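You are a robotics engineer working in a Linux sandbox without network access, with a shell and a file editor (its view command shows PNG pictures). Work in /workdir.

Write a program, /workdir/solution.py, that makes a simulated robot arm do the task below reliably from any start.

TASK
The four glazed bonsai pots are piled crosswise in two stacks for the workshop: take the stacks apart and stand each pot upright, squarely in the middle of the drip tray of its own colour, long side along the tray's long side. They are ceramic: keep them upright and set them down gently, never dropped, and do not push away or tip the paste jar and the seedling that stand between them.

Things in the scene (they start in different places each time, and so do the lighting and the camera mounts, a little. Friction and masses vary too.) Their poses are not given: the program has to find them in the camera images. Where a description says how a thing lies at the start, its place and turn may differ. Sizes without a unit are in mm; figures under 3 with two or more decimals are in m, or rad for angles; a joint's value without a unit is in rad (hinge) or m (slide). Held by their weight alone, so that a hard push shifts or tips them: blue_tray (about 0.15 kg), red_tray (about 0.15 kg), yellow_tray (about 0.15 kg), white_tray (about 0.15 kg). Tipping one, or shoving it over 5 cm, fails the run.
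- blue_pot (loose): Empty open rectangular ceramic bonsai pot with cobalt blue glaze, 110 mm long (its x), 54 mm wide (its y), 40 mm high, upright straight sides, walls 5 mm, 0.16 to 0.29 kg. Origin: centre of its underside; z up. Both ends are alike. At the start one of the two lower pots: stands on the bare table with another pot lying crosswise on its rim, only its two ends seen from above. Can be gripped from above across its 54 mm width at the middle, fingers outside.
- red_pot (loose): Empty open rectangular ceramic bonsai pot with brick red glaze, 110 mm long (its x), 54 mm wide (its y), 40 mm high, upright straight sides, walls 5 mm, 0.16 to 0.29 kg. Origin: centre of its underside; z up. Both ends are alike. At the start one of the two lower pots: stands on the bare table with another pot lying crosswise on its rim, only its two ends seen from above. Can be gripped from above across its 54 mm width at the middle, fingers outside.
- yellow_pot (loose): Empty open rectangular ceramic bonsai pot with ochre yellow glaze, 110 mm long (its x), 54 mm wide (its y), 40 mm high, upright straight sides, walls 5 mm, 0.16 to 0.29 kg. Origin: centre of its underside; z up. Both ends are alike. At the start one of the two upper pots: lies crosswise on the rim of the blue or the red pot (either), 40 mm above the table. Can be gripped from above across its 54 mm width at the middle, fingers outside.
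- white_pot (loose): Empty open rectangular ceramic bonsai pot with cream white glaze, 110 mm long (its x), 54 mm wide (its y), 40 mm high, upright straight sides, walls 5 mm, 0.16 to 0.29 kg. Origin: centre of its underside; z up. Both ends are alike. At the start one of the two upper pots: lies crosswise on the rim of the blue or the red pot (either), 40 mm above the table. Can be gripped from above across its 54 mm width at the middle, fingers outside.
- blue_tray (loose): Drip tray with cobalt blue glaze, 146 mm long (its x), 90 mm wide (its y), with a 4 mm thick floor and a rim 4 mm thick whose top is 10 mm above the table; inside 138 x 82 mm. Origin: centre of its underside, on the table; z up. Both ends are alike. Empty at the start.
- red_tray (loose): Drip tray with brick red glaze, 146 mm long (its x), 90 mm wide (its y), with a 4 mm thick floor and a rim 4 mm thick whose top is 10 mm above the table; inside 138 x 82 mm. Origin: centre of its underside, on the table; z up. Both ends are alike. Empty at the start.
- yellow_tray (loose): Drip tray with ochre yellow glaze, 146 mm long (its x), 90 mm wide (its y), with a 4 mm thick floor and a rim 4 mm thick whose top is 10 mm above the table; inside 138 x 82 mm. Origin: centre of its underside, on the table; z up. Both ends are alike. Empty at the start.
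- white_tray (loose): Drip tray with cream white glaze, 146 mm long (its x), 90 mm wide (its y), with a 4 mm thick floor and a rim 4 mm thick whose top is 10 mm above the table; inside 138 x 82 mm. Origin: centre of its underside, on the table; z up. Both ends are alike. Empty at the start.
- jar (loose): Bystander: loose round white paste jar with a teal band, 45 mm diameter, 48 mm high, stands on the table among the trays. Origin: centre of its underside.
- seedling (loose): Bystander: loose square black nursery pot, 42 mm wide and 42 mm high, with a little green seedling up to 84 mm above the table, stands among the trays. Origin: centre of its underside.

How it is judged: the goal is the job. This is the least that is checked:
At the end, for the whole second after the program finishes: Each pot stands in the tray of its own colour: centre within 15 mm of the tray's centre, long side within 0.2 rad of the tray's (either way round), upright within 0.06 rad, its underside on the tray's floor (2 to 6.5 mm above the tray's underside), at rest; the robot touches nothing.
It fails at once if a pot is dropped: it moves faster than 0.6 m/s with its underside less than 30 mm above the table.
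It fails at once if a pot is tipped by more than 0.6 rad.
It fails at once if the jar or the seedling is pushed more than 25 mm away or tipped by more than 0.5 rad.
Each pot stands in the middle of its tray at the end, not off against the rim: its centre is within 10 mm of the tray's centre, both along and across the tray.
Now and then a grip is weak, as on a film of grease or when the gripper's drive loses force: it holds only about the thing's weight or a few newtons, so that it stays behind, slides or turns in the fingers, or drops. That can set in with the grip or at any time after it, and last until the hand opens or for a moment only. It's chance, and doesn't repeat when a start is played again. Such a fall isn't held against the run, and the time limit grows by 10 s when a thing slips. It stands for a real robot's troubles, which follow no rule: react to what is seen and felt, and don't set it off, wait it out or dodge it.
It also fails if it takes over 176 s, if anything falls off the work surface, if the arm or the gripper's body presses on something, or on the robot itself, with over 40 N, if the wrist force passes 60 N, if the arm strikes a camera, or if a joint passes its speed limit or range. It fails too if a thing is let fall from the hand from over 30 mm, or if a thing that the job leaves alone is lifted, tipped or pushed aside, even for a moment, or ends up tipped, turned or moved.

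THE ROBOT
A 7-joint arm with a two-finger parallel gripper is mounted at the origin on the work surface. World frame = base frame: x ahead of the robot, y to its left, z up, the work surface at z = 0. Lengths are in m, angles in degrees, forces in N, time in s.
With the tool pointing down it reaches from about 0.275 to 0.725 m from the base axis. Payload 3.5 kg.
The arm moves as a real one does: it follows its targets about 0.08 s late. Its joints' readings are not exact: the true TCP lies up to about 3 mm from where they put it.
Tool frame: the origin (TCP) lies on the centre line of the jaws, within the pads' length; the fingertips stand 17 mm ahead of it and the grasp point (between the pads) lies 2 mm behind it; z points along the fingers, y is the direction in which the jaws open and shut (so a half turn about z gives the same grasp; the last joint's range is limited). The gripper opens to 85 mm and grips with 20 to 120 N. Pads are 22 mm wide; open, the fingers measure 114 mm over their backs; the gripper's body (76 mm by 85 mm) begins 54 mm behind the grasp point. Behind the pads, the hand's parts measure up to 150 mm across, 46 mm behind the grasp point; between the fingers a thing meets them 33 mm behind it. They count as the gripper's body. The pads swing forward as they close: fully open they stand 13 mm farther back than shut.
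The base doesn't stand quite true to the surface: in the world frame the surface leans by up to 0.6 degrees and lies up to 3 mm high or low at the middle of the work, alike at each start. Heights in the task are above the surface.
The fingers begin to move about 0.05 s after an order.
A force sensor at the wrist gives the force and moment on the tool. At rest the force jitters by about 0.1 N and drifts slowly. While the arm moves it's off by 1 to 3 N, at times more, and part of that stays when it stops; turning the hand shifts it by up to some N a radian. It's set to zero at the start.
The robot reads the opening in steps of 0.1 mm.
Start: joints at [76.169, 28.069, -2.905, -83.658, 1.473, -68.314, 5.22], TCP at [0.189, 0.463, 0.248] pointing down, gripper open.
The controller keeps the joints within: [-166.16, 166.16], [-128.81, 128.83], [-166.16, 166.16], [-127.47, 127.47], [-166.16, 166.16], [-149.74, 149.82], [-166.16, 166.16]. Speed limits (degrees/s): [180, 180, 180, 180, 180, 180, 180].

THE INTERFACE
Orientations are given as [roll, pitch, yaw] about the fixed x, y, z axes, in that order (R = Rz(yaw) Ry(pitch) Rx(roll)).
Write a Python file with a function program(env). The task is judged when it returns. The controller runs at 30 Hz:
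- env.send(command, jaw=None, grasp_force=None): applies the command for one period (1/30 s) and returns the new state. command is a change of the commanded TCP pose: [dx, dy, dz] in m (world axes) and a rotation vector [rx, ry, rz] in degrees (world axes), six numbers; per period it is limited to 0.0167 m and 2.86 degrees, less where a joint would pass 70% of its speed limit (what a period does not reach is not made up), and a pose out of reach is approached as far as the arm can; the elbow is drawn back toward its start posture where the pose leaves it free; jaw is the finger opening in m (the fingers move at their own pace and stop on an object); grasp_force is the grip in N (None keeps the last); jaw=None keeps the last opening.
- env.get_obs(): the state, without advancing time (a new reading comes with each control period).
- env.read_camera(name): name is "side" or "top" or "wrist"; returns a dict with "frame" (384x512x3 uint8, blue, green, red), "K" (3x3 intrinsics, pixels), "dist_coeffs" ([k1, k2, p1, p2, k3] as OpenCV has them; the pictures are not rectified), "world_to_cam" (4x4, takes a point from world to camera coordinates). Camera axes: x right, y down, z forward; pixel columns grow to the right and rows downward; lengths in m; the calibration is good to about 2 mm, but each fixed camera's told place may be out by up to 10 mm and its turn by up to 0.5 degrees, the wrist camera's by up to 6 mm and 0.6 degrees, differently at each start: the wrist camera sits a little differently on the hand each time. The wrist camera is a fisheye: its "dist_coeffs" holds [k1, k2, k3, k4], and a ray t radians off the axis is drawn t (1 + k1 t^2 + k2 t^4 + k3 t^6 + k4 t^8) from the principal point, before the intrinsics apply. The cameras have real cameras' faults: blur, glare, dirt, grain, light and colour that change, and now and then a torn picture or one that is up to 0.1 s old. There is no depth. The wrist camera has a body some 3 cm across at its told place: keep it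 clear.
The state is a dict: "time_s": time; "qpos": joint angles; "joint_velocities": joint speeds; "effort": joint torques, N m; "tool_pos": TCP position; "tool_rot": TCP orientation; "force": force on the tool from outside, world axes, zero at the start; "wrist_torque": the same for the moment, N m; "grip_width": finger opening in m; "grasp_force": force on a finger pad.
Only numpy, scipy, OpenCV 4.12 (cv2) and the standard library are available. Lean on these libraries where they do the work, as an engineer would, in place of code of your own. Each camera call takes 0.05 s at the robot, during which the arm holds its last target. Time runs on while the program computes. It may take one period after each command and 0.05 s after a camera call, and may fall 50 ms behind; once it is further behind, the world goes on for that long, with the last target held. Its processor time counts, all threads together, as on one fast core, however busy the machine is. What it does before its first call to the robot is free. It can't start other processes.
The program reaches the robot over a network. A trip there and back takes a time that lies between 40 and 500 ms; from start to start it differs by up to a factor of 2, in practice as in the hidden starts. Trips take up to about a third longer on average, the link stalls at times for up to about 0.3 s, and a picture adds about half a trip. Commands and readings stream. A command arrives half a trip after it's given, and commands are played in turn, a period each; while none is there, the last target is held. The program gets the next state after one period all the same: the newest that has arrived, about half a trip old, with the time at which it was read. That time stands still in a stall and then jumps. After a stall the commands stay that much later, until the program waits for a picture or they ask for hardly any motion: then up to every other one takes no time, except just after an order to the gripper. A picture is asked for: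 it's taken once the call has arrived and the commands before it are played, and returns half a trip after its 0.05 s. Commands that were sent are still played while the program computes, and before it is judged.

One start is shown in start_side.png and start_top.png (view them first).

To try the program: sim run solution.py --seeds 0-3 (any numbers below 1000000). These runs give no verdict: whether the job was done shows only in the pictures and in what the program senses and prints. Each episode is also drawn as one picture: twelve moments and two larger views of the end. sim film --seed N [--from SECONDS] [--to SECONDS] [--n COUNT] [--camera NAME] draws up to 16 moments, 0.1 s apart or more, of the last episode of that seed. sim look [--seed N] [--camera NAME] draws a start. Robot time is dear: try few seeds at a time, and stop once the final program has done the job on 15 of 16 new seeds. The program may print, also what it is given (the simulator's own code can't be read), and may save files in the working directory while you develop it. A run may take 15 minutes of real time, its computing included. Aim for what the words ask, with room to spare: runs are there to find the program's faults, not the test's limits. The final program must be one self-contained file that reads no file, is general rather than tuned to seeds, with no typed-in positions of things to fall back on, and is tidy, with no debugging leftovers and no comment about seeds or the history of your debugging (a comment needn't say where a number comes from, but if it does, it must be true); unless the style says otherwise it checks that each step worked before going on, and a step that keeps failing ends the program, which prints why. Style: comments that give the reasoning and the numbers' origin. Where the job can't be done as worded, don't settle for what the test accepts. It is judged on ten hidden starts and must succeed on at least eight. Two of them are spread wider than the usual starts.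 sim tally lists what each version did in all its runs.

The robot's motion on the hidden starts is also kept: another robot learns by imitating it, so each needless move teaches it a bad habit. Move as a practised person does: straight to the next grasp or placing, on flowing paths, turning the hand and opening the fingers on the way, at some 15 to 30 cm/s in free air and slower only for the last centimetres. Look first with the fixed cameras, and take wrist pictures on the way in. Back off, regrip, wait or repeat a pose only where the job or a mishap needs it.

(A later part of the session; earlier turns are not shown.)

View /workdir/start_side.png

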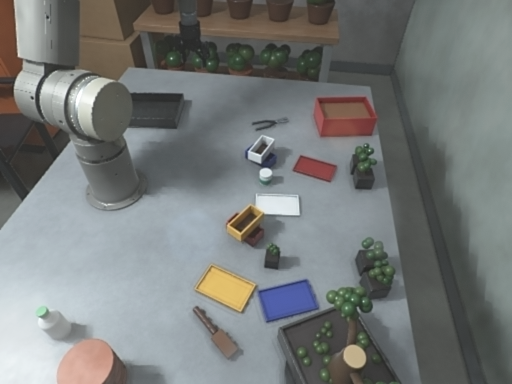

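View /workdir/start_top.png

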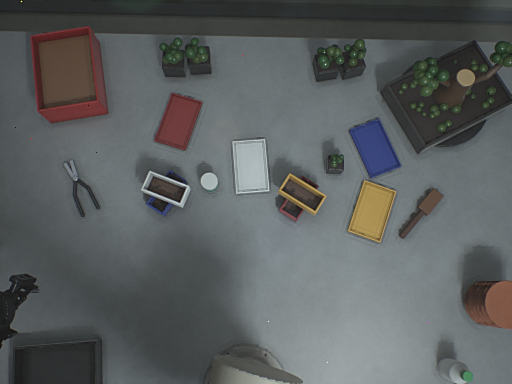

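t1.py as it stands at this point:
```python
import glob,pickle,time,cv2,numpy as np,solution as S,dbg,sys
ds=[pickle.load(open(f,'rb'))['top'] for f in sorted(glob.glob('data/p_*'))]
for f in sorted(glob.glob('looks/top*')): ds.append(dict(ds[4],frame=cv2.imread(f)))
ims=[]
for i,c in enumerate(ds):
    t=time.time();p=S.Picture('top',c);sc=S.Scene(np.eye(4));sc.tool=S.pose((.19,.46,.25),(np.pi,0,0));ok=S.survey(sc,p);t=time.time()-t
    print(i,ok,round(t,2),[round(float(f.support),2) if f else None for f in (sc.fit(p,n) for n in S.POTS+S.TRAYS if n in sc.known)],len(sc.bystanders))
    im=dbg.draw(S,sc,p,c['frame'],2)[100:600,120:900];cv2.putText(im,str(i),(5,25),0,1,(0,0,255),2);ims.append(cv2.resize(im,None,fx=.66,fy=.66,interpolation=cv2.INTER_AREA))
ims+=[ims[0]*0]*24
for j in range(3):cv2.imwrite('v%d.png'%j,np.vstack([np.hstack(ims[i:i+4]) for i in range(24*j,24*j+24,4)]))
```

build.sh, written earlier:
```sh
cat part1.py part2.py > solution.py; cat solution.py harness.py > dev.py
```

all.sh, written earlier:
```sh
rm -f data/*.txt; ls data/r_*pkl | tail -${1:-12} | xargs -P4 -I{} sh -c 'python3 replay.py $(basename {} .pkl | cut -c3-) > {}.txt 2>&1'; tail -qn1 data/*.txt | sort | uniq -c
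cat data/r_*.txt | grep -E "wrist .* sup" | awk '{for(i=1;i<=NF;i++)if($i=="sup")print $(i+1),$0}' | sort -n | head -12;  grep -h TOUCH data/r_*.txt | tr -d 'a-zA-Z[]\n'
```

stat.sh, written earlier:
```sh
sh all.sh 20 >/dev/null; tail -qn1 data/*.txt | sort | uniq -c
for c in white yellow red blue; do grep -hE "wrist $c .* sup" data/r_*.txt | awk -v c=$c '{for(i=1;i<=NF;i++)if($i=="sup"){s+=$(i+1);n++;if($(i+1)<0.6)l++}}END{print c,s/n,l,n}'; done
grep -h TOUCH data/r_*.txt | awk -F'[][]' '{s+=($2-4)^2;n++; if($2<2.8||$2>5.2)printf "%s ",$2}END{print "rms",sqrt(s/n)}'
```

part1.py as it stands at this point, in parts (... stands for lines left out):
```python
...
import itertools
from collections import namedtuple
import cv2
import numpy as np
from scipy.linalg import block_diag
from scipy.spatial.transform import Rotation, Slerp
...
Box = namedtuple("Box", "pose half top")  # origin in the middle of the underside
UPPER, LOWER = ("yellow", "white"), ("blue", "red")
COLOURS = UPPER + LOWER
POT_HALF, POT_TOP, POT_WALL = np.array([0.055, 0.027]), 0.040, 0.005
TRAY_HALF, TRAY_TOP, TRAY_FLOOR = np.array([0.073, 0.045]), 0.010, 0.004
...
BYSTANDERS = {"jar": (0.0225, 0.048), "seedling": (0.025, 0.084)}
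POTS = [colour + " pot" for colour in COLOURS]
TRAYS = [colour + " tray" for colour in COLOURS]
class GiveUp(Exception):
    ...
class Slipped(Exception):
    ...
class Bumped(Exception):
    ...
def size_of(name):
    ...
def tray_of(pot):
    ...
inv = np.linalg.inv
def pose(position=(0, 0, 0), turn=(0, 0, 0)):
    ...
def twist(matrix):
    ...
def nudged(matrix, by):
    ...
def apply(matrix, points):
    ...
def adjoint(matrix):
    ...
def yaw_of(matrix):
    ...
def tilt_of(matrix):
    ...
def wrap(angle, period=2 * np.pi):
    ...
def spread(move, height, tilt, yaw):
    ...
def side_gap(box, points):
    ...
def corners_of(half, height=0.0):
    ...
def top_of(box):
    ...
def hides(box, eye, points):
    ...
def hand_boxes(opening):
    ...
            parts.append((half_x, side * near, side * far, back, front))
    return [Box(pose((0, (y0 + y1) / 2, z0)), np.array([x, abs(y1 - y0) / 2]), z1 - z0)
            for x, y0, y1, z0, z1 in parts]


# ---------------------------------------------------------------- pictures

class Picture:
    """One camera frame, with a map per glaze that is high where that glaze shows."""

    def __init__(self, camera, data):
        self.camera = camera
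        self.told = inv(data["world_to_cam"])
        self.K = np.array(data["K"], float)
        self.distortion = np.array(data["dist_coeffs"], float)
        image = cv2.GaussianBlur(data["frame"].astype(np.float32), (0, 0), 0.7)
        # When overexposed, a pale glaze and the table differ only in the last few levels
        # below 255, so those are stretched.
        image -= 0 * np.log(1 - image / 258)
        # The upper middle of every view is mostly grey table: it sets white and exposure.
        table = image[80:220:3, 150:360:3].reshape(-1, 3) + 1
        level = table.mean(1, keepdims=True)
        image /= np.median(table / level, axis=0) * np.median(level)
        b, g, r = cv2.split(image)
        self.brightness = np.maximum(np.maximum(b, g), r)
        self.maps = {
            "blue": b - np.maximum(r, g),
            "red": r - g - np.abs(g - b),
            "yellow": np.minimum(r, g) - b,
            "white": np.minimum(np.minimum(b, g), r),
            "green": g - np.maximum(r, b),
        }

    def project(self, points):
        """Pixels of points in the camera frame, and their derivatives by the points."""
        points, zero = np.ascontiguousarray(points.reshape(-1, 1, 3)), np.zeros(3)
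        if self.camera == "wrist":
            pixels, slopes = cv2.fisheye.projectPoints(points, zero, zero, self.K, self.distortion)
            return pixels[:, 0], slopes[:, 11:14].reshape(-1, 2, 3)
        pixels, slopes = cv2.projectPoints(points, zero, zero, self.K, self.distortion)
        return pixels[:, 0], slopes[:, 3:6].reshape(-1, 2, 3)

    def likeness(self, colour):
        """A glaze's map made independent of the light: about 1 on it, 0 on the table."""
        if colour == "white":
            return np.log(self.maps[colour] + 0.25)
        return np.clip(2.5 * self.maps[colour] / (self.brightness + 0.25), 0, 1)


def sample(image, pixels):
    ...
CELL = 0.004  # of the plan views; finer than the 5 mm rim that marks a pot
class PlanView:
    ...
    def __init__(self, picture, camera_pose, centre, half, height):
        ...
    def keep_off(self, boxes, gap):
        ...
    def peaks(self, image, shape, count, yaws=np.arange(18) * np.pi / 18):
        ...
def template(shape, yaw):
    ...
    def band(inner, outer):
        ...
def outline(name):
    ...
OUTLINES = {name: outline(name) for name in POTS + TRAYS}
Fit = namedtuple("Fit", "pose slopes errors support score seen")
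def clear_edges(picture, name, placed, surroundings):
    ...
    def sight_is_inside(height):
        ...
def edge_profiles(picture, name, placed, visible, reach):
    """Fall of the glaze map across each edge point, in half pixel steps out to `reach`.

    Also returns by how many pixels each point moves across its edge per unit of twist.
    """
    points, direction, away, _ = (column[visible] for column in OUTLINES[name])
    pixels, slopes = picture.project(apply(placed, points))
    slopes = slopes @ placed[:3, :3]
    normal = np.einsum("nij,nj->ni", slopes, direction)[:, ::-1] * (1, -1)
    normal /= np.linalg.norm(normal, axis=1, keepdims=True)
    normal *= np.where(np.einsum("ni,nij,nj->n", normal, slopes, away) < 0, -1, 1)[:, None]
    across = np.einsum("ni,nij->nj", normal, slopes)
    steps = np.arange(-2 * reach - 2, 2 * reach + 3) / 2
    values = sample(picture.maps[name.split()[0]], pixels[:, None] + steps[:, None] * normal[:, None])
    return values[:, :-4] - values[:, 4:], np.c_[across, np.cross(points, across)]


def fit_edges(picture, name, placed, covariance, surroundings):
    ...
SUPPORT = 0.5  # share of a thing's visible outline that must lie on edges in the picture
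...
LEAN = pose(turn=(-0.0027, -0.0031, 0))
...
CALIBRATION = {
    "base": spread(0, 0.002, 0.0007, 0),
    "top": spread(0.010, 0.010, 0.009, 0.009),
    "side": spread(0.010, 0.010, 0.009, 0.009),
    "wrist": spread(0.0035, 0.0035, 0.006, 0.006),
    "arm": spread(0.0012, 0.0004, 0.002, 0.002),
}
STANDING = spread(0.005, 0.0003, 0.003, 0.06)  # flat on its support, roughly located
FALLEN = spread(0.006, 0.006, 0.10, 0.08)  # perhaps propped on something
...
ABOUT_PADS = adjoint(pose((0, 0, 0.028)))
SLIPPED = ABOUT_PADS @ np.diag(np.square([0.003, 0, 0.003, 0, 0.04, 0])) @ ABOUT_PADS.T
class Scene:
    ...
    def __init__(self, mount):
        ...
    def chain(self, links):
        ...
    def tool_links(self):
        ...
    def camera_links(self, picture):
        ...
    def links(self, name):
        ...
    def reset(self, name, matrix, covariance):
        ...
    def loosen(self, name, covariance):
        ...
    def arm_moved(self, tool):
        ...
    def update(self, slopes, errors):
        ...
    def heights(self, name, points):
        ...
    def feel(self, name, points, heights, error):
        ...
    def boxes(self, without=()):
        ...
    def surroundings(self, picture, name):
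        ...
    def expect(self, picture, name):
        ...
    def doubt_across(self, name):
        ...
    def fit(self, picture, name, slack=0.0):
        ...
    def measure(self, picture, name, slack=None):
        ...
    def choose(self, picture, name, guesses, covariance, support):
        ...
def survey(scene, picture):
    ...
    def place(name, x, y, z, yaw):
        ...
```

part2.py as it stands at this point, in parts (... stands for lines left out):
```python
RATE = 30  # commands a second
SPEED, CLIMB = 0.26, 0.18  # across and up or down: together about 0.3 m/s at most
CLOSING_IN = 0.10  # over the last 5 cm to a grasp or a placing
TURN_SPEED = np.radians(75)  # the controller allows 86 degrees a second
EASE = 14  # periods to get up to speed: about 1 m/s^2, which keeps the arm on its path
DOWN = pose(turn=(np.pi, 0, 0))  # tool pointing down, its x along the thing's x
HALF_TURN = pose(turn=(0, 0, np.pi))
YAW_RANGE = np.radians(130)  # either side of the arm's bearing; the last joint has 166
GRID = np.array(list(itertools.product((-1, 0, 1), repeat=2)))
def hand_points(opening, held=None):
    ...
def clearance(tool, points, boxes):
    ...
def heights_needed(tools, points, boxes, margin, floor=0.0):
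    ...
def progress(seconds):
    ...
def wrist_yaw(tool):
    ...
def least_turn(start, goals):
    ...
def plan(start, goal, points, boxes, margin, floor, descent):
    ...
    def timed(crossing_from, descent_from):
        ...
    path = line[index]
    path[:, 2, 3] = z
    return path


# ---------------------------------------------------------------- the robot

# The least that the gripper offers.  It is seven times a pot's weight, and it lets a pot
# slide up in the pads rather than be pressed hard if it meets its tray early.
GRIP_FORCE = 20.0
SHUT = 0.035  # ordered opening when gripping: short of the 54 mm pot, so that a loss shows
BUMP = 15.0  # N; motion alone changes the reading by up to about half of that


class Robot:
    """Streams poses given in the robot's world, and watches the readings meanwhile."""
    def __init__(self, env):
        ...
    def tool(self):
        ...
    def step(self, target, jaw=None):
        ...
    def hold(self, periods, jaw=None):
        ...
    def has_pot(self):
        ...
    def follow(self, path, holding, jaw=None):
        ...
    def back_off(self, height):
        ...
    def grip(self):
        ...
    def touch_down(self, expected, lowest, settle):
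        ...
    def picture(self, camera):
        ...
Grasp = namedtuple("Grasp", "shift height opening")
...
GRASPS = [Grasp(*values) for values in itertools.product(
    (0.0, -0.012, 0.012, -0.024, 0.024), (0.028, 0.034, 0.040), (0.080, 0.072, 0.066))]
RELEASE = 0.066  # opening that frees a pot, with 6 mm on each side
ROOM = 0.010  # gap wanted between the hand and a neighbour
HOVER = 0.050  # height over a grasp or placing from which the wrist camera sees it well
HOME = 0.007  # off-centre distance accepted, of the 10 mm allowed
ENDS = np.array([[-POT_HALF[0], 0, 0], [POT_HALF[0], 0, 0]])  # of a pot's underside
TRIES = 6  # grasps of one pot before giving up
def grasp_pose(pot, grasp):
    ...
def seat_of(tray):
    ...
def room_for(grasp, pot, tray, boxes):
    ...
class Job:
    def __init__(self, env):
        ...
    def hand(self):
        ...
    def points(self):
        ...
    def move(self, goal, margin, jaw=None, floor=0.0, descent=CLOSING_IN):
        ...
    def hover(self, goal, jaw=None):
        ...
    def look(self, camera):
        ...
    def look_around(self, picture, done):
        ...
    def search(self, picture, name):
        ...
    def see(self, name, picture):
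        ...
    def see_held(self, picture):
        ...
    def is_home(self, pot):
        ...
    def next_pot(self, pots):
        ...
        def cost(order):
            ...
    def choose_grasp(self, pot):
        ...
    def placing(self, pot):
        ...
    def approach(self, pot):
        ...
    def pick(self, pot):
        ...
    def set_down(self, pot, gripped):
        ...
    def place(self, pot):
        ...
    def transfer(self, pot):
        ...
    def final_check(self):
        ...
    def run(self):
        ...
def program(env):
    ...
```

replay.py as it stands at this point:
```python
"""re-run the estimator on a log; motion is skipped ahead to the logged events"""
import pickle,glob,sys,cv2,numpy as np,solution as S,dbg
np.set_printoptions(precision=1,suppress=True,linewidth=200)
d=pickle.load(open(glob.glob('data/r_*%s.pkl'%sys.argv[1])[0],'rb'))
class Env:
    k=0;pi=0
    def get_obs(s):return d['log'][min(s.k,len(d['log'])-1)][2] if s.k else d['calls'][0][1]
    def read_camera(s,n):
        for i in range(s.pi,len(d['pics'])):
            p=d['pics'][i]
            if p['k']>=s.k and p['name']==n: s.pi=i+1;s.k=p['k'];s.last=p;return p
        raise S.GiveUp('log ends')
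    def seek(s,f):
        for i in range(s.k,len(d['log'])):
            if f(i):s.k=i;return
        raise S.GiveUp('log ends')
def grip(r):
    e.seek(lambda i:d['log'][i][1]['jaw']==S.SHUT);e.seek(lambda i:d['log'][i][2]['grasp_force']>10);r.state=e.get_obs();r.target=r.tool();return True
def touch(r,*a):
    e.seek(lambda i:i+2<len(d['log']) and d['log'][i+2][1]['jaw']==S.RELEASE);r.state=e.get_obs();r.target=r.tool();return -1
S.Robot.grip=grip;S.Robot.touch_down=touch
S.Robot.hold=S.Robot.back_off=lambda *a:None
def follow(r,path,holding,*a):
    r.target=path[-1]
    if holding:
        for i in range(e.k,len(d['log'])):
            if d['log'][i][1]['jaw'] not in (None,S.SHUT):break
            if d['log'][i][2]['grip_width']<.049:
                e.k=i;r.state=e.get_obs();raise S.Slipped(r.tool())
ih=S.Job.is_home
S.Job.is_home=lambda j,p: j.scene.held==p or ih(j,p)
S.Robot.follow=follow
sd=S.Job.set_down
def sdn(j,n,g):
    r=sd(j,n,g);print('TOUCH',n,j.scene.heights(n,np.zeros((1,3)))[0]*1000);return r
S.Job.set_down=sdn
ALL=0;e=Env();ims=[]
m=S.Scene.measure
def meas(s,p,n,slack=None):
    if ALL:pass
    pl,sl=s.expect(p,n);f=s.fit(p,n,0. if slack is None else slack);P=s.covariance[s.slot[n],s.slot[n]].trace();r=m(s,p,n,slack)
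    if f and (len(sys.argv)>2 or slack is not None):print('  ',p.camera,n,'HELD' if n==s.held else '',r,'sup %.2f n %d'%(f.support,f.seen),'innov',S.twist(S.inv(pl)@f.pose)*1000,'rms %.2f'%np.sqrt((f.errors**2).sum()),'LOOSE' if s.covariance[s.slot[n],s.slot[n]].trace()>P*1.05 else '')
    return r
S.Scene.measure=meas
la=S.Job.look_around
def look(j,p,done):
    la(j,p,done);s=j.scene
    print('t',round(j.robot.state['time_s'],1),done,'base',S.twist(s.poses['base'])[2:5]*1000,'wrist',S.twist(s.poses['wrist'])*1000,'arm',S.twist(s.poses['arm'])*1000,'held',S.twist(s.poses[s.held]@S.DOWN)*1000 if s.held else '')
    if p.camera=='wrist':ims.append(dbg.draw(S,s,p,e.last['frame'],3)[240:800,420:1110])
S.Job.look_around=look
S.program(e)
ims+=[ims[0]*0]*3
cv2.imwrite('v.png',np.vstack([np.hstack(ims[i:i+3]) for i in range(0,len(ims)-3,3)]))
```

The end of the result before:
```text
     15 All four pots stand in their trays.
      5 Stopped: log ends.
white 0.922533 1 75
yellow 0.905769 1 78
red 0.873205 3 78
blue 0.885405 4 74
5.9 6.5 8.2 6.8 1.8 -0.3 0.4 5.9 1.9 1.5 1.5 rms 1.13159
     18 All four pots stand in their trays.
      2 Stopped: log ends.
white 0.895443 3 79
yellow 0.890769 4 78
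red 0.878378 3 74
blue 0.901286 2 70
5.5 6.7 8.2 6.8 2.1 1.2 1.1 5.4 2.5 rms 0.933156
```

```bash
cd /workdir && export OMP_NUM_THREADS=1; python3 - <<'E'
s=open('part1.py').read()
def rep(a,b):
    global s
    assert s.count(a)==1,a
    s=s.replace(a,b)
a=s.index("        # When overexposed, a pale glaze");b=s.index("    def project(self")
s=s[:a]+'''        b, g, r = balanced(image)
        self.maps = {"blue": b - np.maximum(r, g), "red": r - g - np.abs(g - b),
                     "green": g - np.maximum(r, b)}
        self.brightness = dict.fromkeys(self.maps, np.maximum(np.maximum(b, g), r))
        # When overexposed, a pale glaze and the table differ only in the last few levels
        # below 255, so for the pale glazes those are stretched.
        b, g, r = balanced(image - 25 * np.log(1 - image / 258))
        self.maps.update(yellow=np.minimum(r, g) - b, white=np.minimum(np.minimum(b, g), r))
        self.brightness["yellow"] = np.maximum(np.maximum(b, g), r)

'''+s[b:]
rep("(self.brightness + 0.25)","(self.brightness[colour] + 0.25)")
rep('''class Picture:
''','''def balanced(image):
    """Channels scaled so that the grey table, which fills the upper middle of each view, is 1."""
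    table = image[80:220:3, 150:360:3].reshape(-1, 3) + 1
    level = table.mean(1, keepdims=True)
    return cv2.split(image / (np.median(table / level, axis=0) * np.median(level)))


class Picture:
''')
open('part1.py','w').write(s)
s=open('part2.py').read()
rep('''# The least that the gripper offers.  It is seven times a pot's weight, and it lets a pot
# slide up in the pads rather than be pressed hard if it meets its tray early.
''','''# The least that the gripper offers, and seven times a pot's weight: enough to carry it,
# while a pot that meets its tray askew can still turn level in the pads.
''')
open('part2.py','w').write(s)
E
sh build.sh; sh stat.sh; python3 t1.py | tail -4
```

```text
     17 All four pots stand in their trays.
      3 Stopped: log ends.
white 0.921447 1 76
yellow 0.899351 1 77
red 0.892838 1 74
blue 0.905915 3 71
5.9 6.7 8.2 7.1 1.9 0.7 2.3 1.2 1.5 1.9 rms 1.03441
64 True 0.88 [0.98, 0.9, 0.63, 0.72, 1.0, 1.0, 1.0, 1.0] 2
65 True 0.89 [1.0, 0.98, 1.0, 0.76, 1.0, 1.0, 1.0, 1.0] 2
66 True 0.91 [0.89, 0.87, 0.89, 1.0, 1.0, 1.0, 1.0, 1.0] 2
67 True 1.0 [1.0, 1.0, 0.9, 0.95, 1.0, 1.0, 1.0, 1.0] 2
```

```bash
cd /workdir && export OMP_NUM_THREADS=1; python3 t1.py | grep -c True; sim run dev.py --seeds 127,139,155,130 2>&1 | tail -60
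```

```text
68
seed 127: ran (48.55 s, 0.97 s of it while the program computed)
  peaks (forces smoothed over 0.04 s; joint_speed as a share of its limit): {'wrist_N': 22.7, 'joint_speed': 0.45}
  printed:
     yellow pot True t=11.4 touch z=[4.5] sd=[0.7] held=[0.1, 27.4, 0.9]
     white pot True t=21.5 touch z=[4.5] sd=[1.5] held=[-0.3, 32.1, 0.7]
     blue pot True t=30.9 touch z=[3.5] sd=[0.6] held=[0.5, 26.7, 0.3]
     red pot True t=40.9 touch z=[4.0] sd=[0.7] held=[0.6, 27.1, 0.2]
    All four pots stand in their trays.
     T=41.9 pics=13 unloc 0.0 base [-0.4, -2.5, -3.2] wrist [1.0, -3.0, -0.7, -2.8, 4.0, 4.6]
     final [[0.4, -1.4], [1.1, -0.7], [0.8, 0.9], [0.4, -1.0]]
     file 1799222668228544914
     AUDIT [([0.1, -1.7], -0.01, 0.7), ([2.3, 0.7], -0.0, 0.8), ([0.9, 0.6], -0.0, 0.7), ([1.7, -1.2], -0.02, 0.7)]
seed 139: ran (55.48 s, 1.38 s of it while the program computed)
  peaks (forces smoothed over 0.04 s; joint_speed as a share of its limit): {'wrist_N': 16.21, 'joint_speed': 0.38}
  printed:
     yellow pot True t=13.8 touch z=[4.5] sd=[0.6] held=[0.1, 33.2, -2.1]
    white pot: slipped out of the fingers
     white pot True t=28.1 touch z=[4.8] sd=[0.6] held=[-1.0, 28.1, -0.2]
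     blue pot True t=38.4 touch z=[3.8] sd=[0.7] held=[0.3, 27.4, -1.3]
     red pot True t=49.7 touch z=[4.5] sd=[0.7] held=[1.3, 26.4, 1.3]
    All four pots stand in their trays.
     T=50.7 pics=13 unloc 0.0 base [-0.6, -2.4, -3.1] wrist [2.9, -4.6, 3.2, 1.0, -10.3, -0.3]
     final [[0.6, 1.5], [0.9, -3.9], [-0.5, -1.0], [-0.7, 0.7]]
     file 1799222668015657111
     AUDIT [([1.7, 2.5], -0.01, 1.0), ([-9.3, -0.8], 0.0, 0.7), ([0.7, 2.4], 0.02, 0.6), ([2.1, 2.7], -0.02, 0.7)]
seed 155: ran (54.23 s, 1.18 s of it while the program computed)
  peaks (forces smoothed over 0.04 s; joint_speed as a share of its limit): {'wrist_N': 15.22, 'joint_speed': 0.52}
  printed:
     yellow pot True t=11.7 touch z=[4.5] sd=[0.7] held=[2.7, 28.2, -1.4]
     white pot True t=22.7 touch z=[4.0] sd=[0.7] held=[-1.0, 27.5, -0.7]
     red pot True t=36.0 touch z=[3.0] sd=[1.5] held=[0.4, 29.7, 4.3]
     blue pot True t=47.4 touch z=[3.9] sd=[1.0] held=[24.0, 34.4, -11.4]
    All four pots stand in their trays.
     T=48.4 pics=13 unloc 0.0 base [0.5, -2.7, -3.2] wrist [0.6, -0.2, -1.7, 15.6, -1.7, 3.1]
     final [[1.0, -2.6], [1.3, -1.2], [0.8, -1.8], [1.9, -1.6]]
     file 1799222668185953716
     AUDIT [([-0.0, -1.4], -0.0, 0.9), ([1.2, -1.1], -0.01, 0.7), ([0.4, -1.0], -0.0, 0.9), ([2.1, -2.2], 0.01, 0.9)]
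seed 130: ran (45.33 s, 0.97 s of it while the program computed)
  peaks (forces smoothed over 0.04 s; joint_speed as a share of its limit): {'wrist_N': 19.46, 'joint_speed': 0.47}
  printed:
     white pot True t=10.5 touch z=[8.7] sd=[0.8] held=[1.4, 29.0, 2.7]
     yellow pot True t=19.6 touch z=[4.1] sd=[0.7] held=[-0.1, 27.6, -2.2]
     blue pot True t=28.3 touch z=[3.5] sd=[0.7] held=[0.2, 28.7, -2.1]
     red pot True t=37.8 touch z=[4.1] sd=[0.7] held=[0.5, 28.3, -2.7]
    All four pots stand in their trays.
     T=38.8 pics=13 unloc 0.0 base [-0.4, -2.3, -3.2] wrist [-4.2, -4.5, -0.3, -1.4, -5.1, 11.3]
     final [[1.2, 2.1], [1.0, -2.1], [1.9, 0.9], [0.2, -1.2]]
     file 1799222668441708220
     AUDIT [([2.0, 2.8], -0.01, 0.9), ([2.1, -3.0], -0.0, 1.0), ([2.0, 1.2], 0.01, 1.0), ([1.4, -1.6], -0.01, 1.0)]
seed 127 drawn, picture: /workdir/pics/film_38_127.png
seed 130 drawn, picture: /workdir/pics/film_38_130.png
seed 139 drawn, picture: /workdir/pics/film_38_139.png
seed 155 drawn, picture: /workdir/pics/film_38_155.png
4 run
```

```bash
cd /workdir && OMP_NUM_THREADS=1 python3 replay.py 8015657111 all | grep -E "white|^t|TOUCH" | cut -c1-190
```

View /workdir/v.png

View /workdir/pics/film_38_139.png

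```text
   top white tray  True sup 1.00 n 72 innov [-0.   0.1  5.1  0.1  0.2 -0.3] rms 1.21 
   top white pot  True sup 0.90 n 85 innov [-0.7 -0.   2.6 -2.3  0.1  6.5] rms 2.15 
   side white tray  True sup 0.90 n 72 innov [-1.3  3.7 -1.9 -0.5  5.4  8.4] rms 1.42 
   side white pot  True sup 0.99 n 82 innov [-1.7 -2.3  1.2  3.5 -0.8  2.3] rms 2.50 
t 0.0 [] base [ 0.6 -2.7 -3.1] wrist [0. 0. 0. 0. 0. 0.] arm [0. 0. 0. 0. 0. 0.] held 
   wrist white tray  True sup 0.95 n 64 innov [-1.6  0.3 -1.7  2.6  5.4 -0.7] rms 2.38 
   wrist white pot  True sup 0.94 n 80 innov [ 2.7  0.4  0.7 -3.9  2.   7.1] rms 2.24 
t 6.0 ['yellow pot'] base [-0.6 -2.5 -3. ] wrist [ 3.5 -5.2  2.8  3.2 -7.9 -2.4] arm [0.5 0.4 0.1 1.  0.  0.1] held 
   wrist white pot  True sup 0.77 n 70 innov [ 0.2  0.4 -0.1 -1.   0.5 -0.1] rms 2.41 
t 10.1 ['yellow pot', 'yellow tray'] base [-0.6 -2.5 -3.1] wrist [  2.9  -4.6   2.8   3.4 -11.   -1.7] arm [ 0.2 -0.4 -0.1  0.8  0.1 -0.3] held [ 0.3 -0.  33.2 -3.9 -2.  -4.8]
TOUCH yellow pot [4.5]
   wrist white pot  True sup 0.97 n 89 innov [0.5 1.2 0.3 1.3 1.7 2.4] rms 3.04 
t 16.7 ['white pot'] base [-0.7 -2.5 -3. ] wrist [  2.8  -4.2   3.2   3.1 -10.1  -1.3] arm [-0.1  0.5  0.2 -0.5 -0.1  0.3] held 
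white pot: slipped out of the fingers
   wrist white pot  True sup 0.91 n 89 innov [-0.1  0.1 -0.2  3.3  0.5  1.4] rms 2.51 
t 21.0 ['white pot'] base [-0.7 -2.5 -3. ] wrist [ 2.7 -4.2  3.2  2.4 -9.5 -1. ] arm [ 0.2  0.3  0.1 -0.6 -0.6 -0.4] held 
   wrist white pot HELD True sup 0.97 n 39 innov [-1.1  0.7  1.7 -2.9 12.8  2.9] rms 1.97 
   wrist white tray  True sup 0.89 n 15 innov [ 9.9  0.2 -0.   0.1  0.1  8.5] rms 0.33 LOOSE
t 25.1 ['white pot', 'white tray'] base [-0.6 -2.4 -2.9] wrist [ 2.8 -4.3  3.2  1.3 -8.5 -1.7] arm [ 0.  -0.3 -0.1 -1.1 -1.  -1. ] held [-0.8 -0.2 28.  -1.6 -0.1 -2.8]
TOUCH white pot [4.8]
t 30.6 ['blue pot'] base [-0.5 -2.4 -2.9] wrist [ 2.7 -4.8  3.   0.8 -9.2 -1.4] arm [ 1.2 -0.2 -0.1  0.1 -0.2 -1. ] held 
t 34.8 ['blue pot', 'blue tray'] base [-0.5 -2.4 -3. ] wrist [ 2.8 -4.6  3.1  0.8 -9.5 -1. ] arm [-0.2 -1.3 -0.   0.5 -0.  -0.1] held [ 0.4 -0.1 27.4 -1.7 -1.1 -3.1]
TOUCH blue pot [3.8]
t 41.6 ['red pot'] base [-0.5 -2.4 -3. ] wrist [ 2.8 -4.9  3.   0.7 -9.9 -0.6] arm [ 1.4 -0.4 -0.1  0.4  0.4 -0. ] held 
   wrist white tray  True sup 0.93 n 36 innov [  0.3  -2.6  -0.3   0.9   0.6 -21.4] rms 1.72 
   wrist white pot  True sup 1.00 n 28 innov [ 0.9 -1.1  0.3 -0.5  1.  -2.5] rms 1.21 
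t 46.5 ['red pot', 'red tray'] base [-0.6 -2.4 -3.1] wrist [  2.9  -4.7   3.1   1.  -10.   -0.4] arm [-1.  -1.3 -0.1  0.8  0.   0.3] held [ 1.4 -0.3 26.4 -0.2  1.3 -1.1]
TOUCH red pot [4.5]
   wrist white tray  True sup 1.00 n 34 innov [ 0.1 -0.6 -0.   0.9  0.3 -0.9] rms 1.44 
   wrist white pot  True sup 1.00 n 28 innov [ 0.1 -0.1  0.2 -0.5  0.6 -1. ] rms 1.08 
t 50.7 [] base [-0.6 -2.4 -3.1] wrist [  2.9  -4.6   3.2   0.9 -10.3  -0.3] arm [-0.9 -1.1 -0.1  1.  -0.2  0.1] held
```

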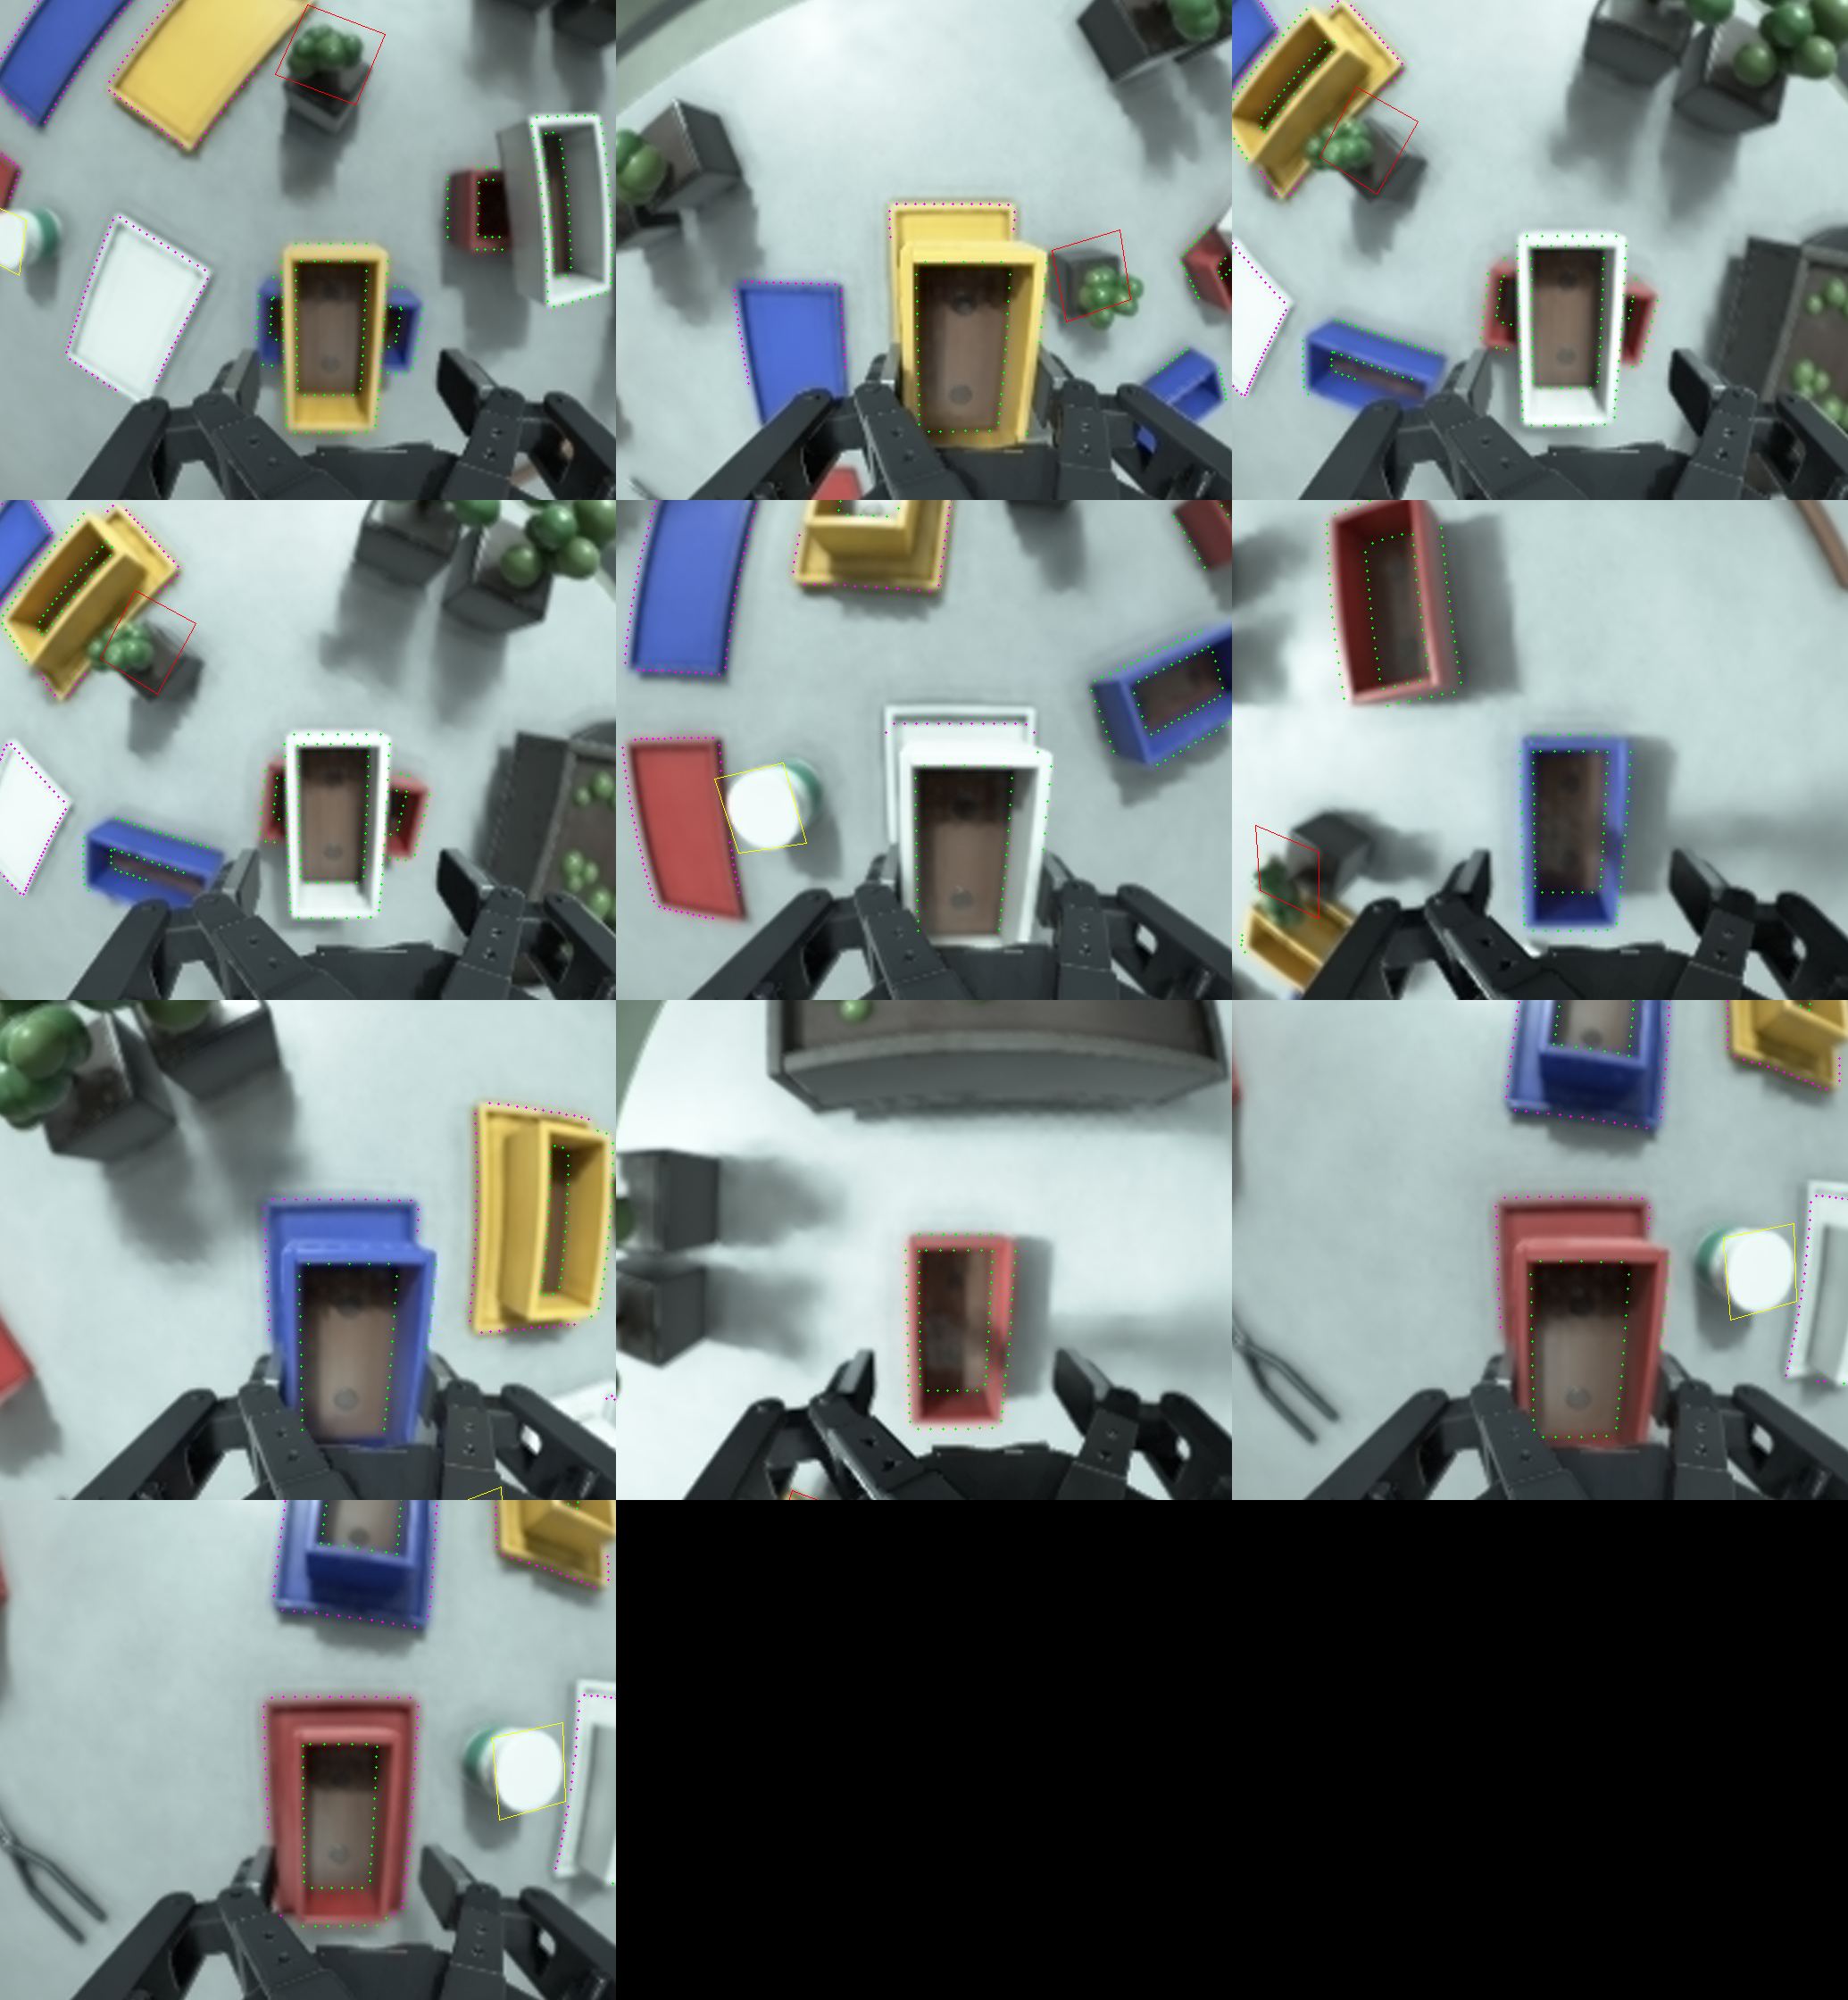

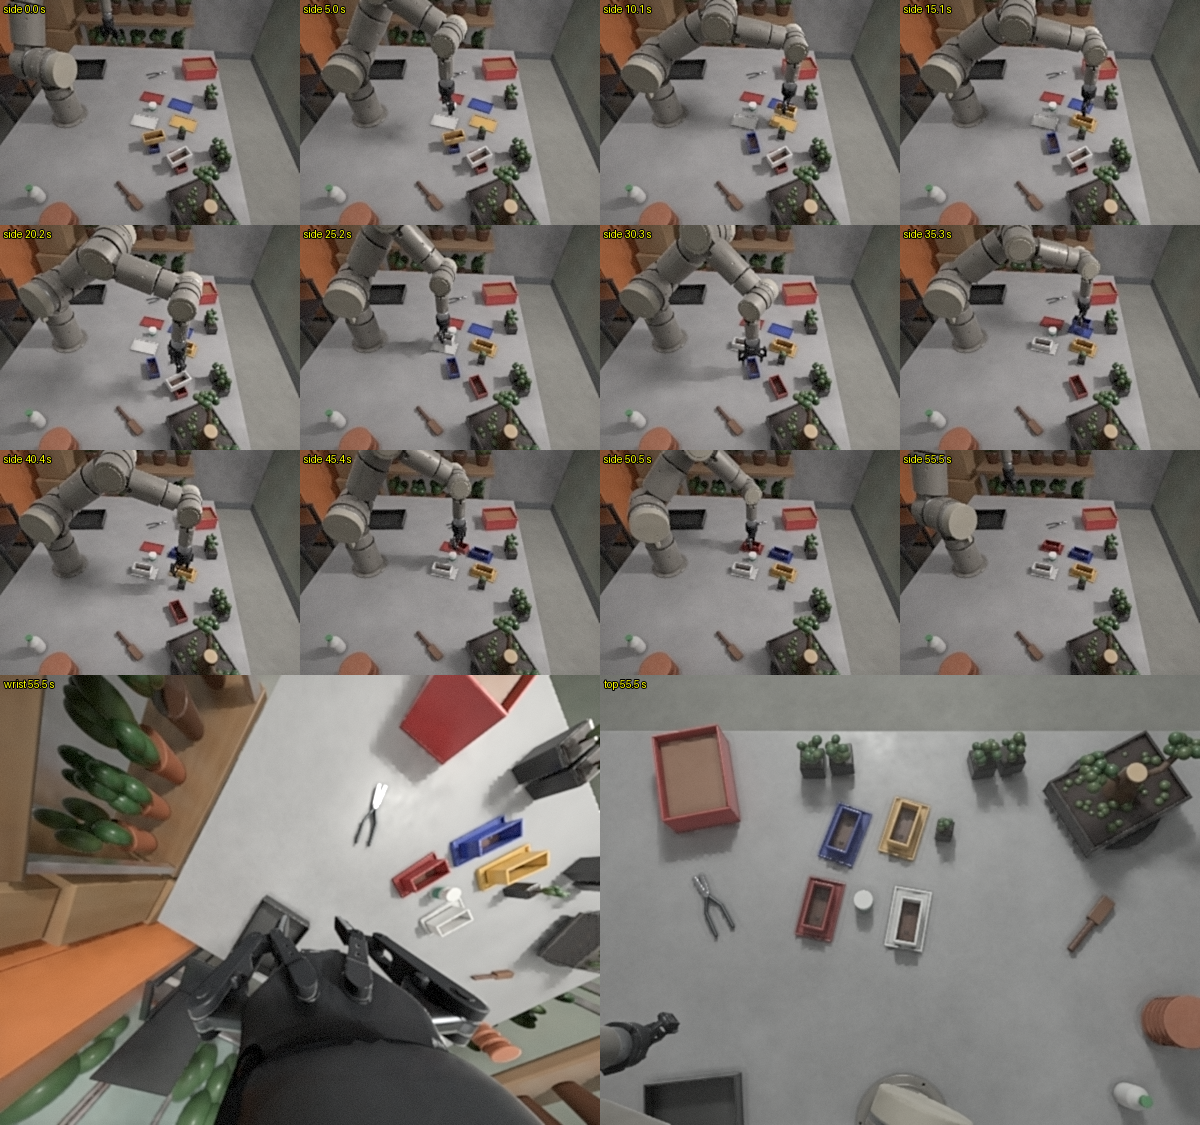

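```bash
cd /workdir && export OMP_NUM_THREADS=1; python3 - <<'E'
s=open('replay.py').read()
s=s.replace("    if f and (len","""    if 'tray' in n and s.held and n==S.tray_of(s.held) and f: print('TRAY',n,'sd',sd0*1000,'innov',S.twist(S.inv(pl)@f.pose)[[0,1,5]]*1000,r,'%.2f'%f.support,f.seen)
    if f and (len""").replace("P=s.covariance[s.slot[n]","sd0=np.sqrt(np.diag(sl@s.covariance@sl.T))[[0,1,5]];P=s.covariance[s.slot[n]")
open('replay.py','w').write(s)
E
sh all.sh 24 >/dev/null; grep -h "TRAY white" data/r_*txt; grep -h TRAY data/r_*txt | grep -v white | head -40; grep -h LOOSE data/r_*txt
```

```text
TRAY white tray sd [1.4 1.4 8.5] innov [0.5 0.4 0.3] True 1.00 27
TRAY white tray sd [ 4.3  2.9 13.1] innov [-10.1   2.9 -12.2] True 1.00 24
TRAY white tray sd [ 1.7  1.6 13.6] innov [-1.8 -2.2 -8.8] True 0.79 29
TRAY white tray sd [1.7 1.6 8.5] innov [ 1.1  0.4 -4.2] True 1.00 28
TRAY white tray sd [ 3.8  2.8 12.8] innov [-6.8  8.8 -5.4] True 1.00 26
TRAY white tray sd [ 3.1  2.7 11.9] innov [-10.5  10.1  -8.1] True 1.00 29
TRAY white tray sd [1.4 1.3 5.6] innov [-0.2  0.5 -2. ] True 1.00 28
TRAY white tray sd [ 2.5  2.5 13.4] innov [ 2.1 -0.9 10.9] True 1.00 28
TRAY white tray sd [1.6 1.5 9.3] innov [-0.4  0.9  4.3] True 1.00 28
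TRAY white tray sd [1.7 1.8 9.2] innov [ 0.9 -4.4 -5.4] True 1.00 34
TRAY white tray sd [1.7 1.6 8.4] innov [  0.2  -1.5 -12.3] True 0.92 27
TRAY white tray sd [1.5 1.5 7.4] innov [ 0.4  0.6 -2.5] True 1.00 27
TRAY white tray sd [ 3.3  2.8 15.3] innov [0.  3.8 2.4] True 1.00 29
TRAY white tray sd [1.7 1.6 9. ] innov [ 0.3 -2.4  2.3] True 1.00 19
TRAY white tray sd [1.5 1.5 7.3] innov [ 1.  -0.3 -1.1] True 1.00 29
TRAY white tray sd [ 2.   1.9 13.1] innov [-0.3 -1.5  1.3] True 0.86 28
TRAY white tray sd [ 2.4  2.5 13. ] innov [ 1.6 -3.6  0.1] True 1.00 29
TRAY white tray sd [1.9 1.6 8.7] innov [-2.  -2.4 -2.2] True 1.00 29
TRAY white tray sd [ 3.1  2.6 13.6] innov [ 0.5  1.1 -0.2] True 1.00 29
TRAY white tray sd [1.5 1.5 7.4] innov [-0.1  0.9 -2.9] True 1.00 29
TRAY white tray sd [1.6 1.6 9.9] innov [9.9 0.2 8.5] True 0.89 15
TRAY white tray sd [1.7 1.5 8.6] innov [-0.6 -0.   2.5] True 1.00 29
TRAY white tray sd [1.5 1.5 7.4] innov [ 0.1  0.9 -4.2] True 1.00 29
TRAY white tray sd [ 4.   2.9 11.8] innov [ 0.3  1.  -4.6] True 1.00 27
TRAY yellow tray sd [ 2.7  2.6 13.3] innov [ 4.8 -6.6 -5.4] True 1.00 23
TRAY red tray sd [ 2.3  2.  11.9] innov [-0.7  0.4 -7.8] True 1.00 28
TRAY blue tray sd [1.4 1.4 7.1] innov [ 0.9  0.2 -3.9] True 1.00 29
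TRAY yellow tray sd [1.7 2.  8.4] innov [ 2.9  1.4 -6. ] True 1.00 27
TRAY blue tray sd [1.4 1.5 6.3] innov [ 1.2  0.2 -9.4] True 1.00 30
TRAY red tray sd [1.6 1.6 9.2] innov [-1.7  1.5 -5.8] True 1.00 29
TRAY yellow tray sd [ 4.2  2.9 14.2] innov [ 6.5 -0.2 12.3] True 1.00 25
TRAY blue tray sd [ 1.6  1.5 10.7] innov [-0.4  1.4 -3. ] True 1.00 28
TRAY red tray sd [1.4 1.4 9. ] innov [ 0.9 -0.3  7.7] True 1.00 29
TRAY yellow tray sd [ 2.4  2.  14.3] innov [-1.8  2.9 -6.2] True 1.00 27
TRAY red tray sd [ 1.6  1.7 13.4] innov [-1.8  0.5  0.8] True 1.00 29
TRAY blue tray sd [1.5 1.5 9.6] innov [ 0.   0.9 -2. ] True 1.00 27
TRAY yellow tray sd [1.8 1.7 8.4] innov [ 2.4 -0.8  0.1] True 1.00 27
TRAY red tray sd [ 1.7  1.7 13.6] innov [ 0.6 -0.8 -1.9] True 1.00 29
TRAY blue tray sd [1.5 1.5 9.9] innov [-0.3 -0.8  8.5] True 1.00 29
TRAY blue tray sd [ 2.   1.9 11.8] innov [ 0.1  0.8 -3.4] True 0.89 17
TRAY yellow tray sd [1.6 1.5 8.4] innov [-1.  1. -2.] True 1.00 29
TRAY red tray sd [1.4 1.4 7.8] innov [ 1.5 -0.5 -4.4] True 1.00 29
TRAY red tray sd [1.5 1.5 8.8] innov [-1.7  1.4 16.2] True 1.00 29
TRAY yellow tray sd [1.7 1.6 8.4] innov [ 0.   2.8 14.6] True 1.00 29
TRAY blue tray sd [1.5 1.5 9.1] innov [ 2.6  2.7 -1.7] True 1.00 30
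TRAY yellow tray sd [ 1.9  1.9 10.6] innov [ 0.3 -2.9 -3.1] True 0.89 17
TRAY blue tray sd [ 1.8  2.1 12.8] innov [-1.6 -1.1  1.9] True 0.94 29
TRAY red tray sd [ 1.6  1.6 10.5] innov [ 2.9  1.9 -2.5] True 1.00 29
TRAY yellow tray sd [ 2.2  2.7 12.8] innov [-2.6 -8.4 -3.2] True 0.97 29
TRAY blue tray sd [1.6 1.5 9.1] innov [0.1 0.3 2. ] True 1.00 32
TRAY red tray sd [1.4 1.4 9. ] innov [-0.7 -1.1 11.3] True 1.00 32
TRAY yellow tray sd [ 3.4  2.6 10.9] innov [-0.1 -2.3 -2.2] True 1.00 27
TRAY blue tray sd [ 1.9  1.6 10.3] innov [ 0.8 -1.1 -3.5] True 1.00 29
TRAY red tray sd [1.4 1.4 6.8] innov [-1.   2.  11.6] True 1.00 29
TRAY yellow tray sd [ 2.6  2.4 13. ] innov [ 3.1 -3.3  1.2] True 1.00 25
TRAY blue tray sd [1.5 1.5 8.3] innov [ 0.2 -0.5 -9.3] True 1.00 26
TRAY red tray sd [1.4 1.4 6.4] innov [-0.5 -1.6 -1.8] True 1.00 28
TRAY red tray sd [ 1.9  1.8 13.6] innov [-0.3 -2.4 -2.1] True 1.00 28
TRAY yellow tray sd [ 1.8  1.6 10.2] innov [-0.2  3.1 -6.2] True 0.96 27
TRAY blue tray sd [1.4 1.4 7.7] innov [ 0.5 -0.7 -8.1] True 1.00 29
TRAY yellow tray sd [2.6 2.5 8.3] innov [-3.7  8.2 -9.5] True 1.00 21
TRAY blue tray sd [ 1.7  1.7 12.5] innov [-2.7  2.1  5.6] True 1.00 29
TRAY red tray sd [1.5 1.4 7.5] innov [-0.3  1.8  6.9] True 1.00 29
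TRAY yellow tray sd [ 3.5  2.8 11.6] innov [ 3.2 -2.5  1.2] True 1.00 29
   wrist white tray  True sup 0.89 n 15 innov [ 9.9  0.2 -0.   0.1  0.1  8.5] rms 0.33 LOOSE
```

```bash
cd /workdir && export OMP_NUM_THREADS=1; python3 - <<'E'
s=open('part1.py').read()
def rep(a,b):
    global s
    assert s.count(a)==1,a
    s=s.replace(a,b)
rep('''        self.brightness["yellow"] = np.maximum(np.maximum(b, g), r)
''','''        self.brightness["yellow"] = np.maximum(np.maximum(b, g), r)
        if camera == "wrist":
            # The white tray's shaded inner wall is a dark line about 3 pixels wide that can
            # pass for its outer edge, 10 mm away.  So such lines are mostly filled in.
            filled = cv2.morphologyEx(self.maps["white"], cv2.MORPH_CLOSE, np.ones((7, 7)))
            self.maps["white tray"] = 0.85 * filled + 0.15 * self.maps["white"]
''')
rep('''    values = sample(picture.maps[name.split()[0]], pixels[:, None] + steps[:, None] * normal[:, None])
''','''    glaze = picture.maps.get(name, picture.maps[name.split()[0]])
    values = sample(glaze, pixels[:, None] + steps[:, None] * normal[:, None])
''')
open('part1.py','w').write(s)
E
sh build.sh; sh all.sh 24 >/dev/null; grep -h "TRAY white" data/r_*txt;  grep -h LOOSE data/r_*txt; grep -h "wrist white tray" data/r_*txt | grep -v True
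```

```text
TRAY white tray sd [1.4 1.4 8.4] innov [0.2 0.1 7.3] True 1.00 27
TRAY white tray sd [ 4.3  2.9 13.1] innov [-10.4   2.7 -11.9] True 1.00 24
TRAY white tray sd [ 1.7  1.6 13.6] innov [ -1.   -2.6 -11.6] False 0.35 28
TRAY white tray sd [ 1.9  2.1 13.6] innov [ -0.4 -21.8  40.8] False 0.00 72
TRAY white tray sd [1.7 1.6 8.3] innov [ 0.7  0.5 -1.3] True 1.00 29
TRAY white tray sd [ 3.8  2.8 12.8] innov [-7.1  8.4 -1.9] True 1.00 26
TRAY white tray sd [ 3.1  2.7 12.1] innov [-10.5   9.8  -7.8] True 1.00 29
TRAY white tray sd [1.4 1.3 5.6] innov [0.2 1.1 4.8] True 1.00 28
TRAY white tray sd [ 2.5  2.5 13.4] innov [ 1.5 -1.4 15.7] True 1.00 28
TRAY white tray sd [1.6 1.5 9.2] innov [-0.1  1.4  6.4] True 0.68 27
TRAY white tray sd [1.7 1.8 8.9] innov [ 0.8 -5.2 -1.5] True 1.00 34
TRAY white tray sd [1.7 1.6 8.4] innov [ 0.4 -1.2 -9.1] True 0.88 27
TRAY white tray sd [1.5 1.5 7.1] innov [-0.1 -0.1 11.8] True 1.00 28
TRAY white tray sd [ 3.3  2.8 15.3] innov [-0.2  3.6  4.3] True 1.00 29
TRAY white tray sd [1.7 1.6 8.9] innov [-0.1 -2.9  0.2] True 1.00 19
TRAY white tray sd [1.5 1.5 7.1] innov [-0.4 -0.8  5.3] True 1.00 29
TRAY white tray sd [ 2.   1.9 13.1] innov [ 1.2 -0.9 -4.6] True 0.61 28
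TRAY white tray sd [ 2.4  2.5 13. ] innov [ 1.2 -4.1  6. ] True 1.00 29
TRAY white tray sd [1.9 1.6 8.5] innov [-1.2 -2.4 -2. ] True 1.00 29
TRAY white tray sd [ 3.1  2.6 13.6] innov [0.8 1.4 4.5] True 1.00 29
TRAY white tray sd [1.5 1.5 7.3] innov [0.1 1.6 1.3] True 1.00 29
TRAY white tray sd [1.5 1.6 9.8] innov [-0.2  0.   1.8] True 1.00 18
TRAY white tray sd [1.7 1.5 8.6] innov [-0.6  0.5  5.8] True 0.97 29
TRAY white tray sd [1.5 1.5 7.3] innov [0.3 1.6 1.1] True 1.00 28
TRAY white tray sd [ 4.   2.9 11.8] innov [-0.   0.7  1.4] True 1.00 27
   wrist white tray  False sup 0.35 n 28 innov [ -1.   -2.6  -0.   -0.2  -0.1 -11.6] rms 0.62 
   wrist white tray  False sup 0.00 n 72 innov [ -0.4 -21.8   1.8  -3.4  -2.9  40.8] rms 1.78
```

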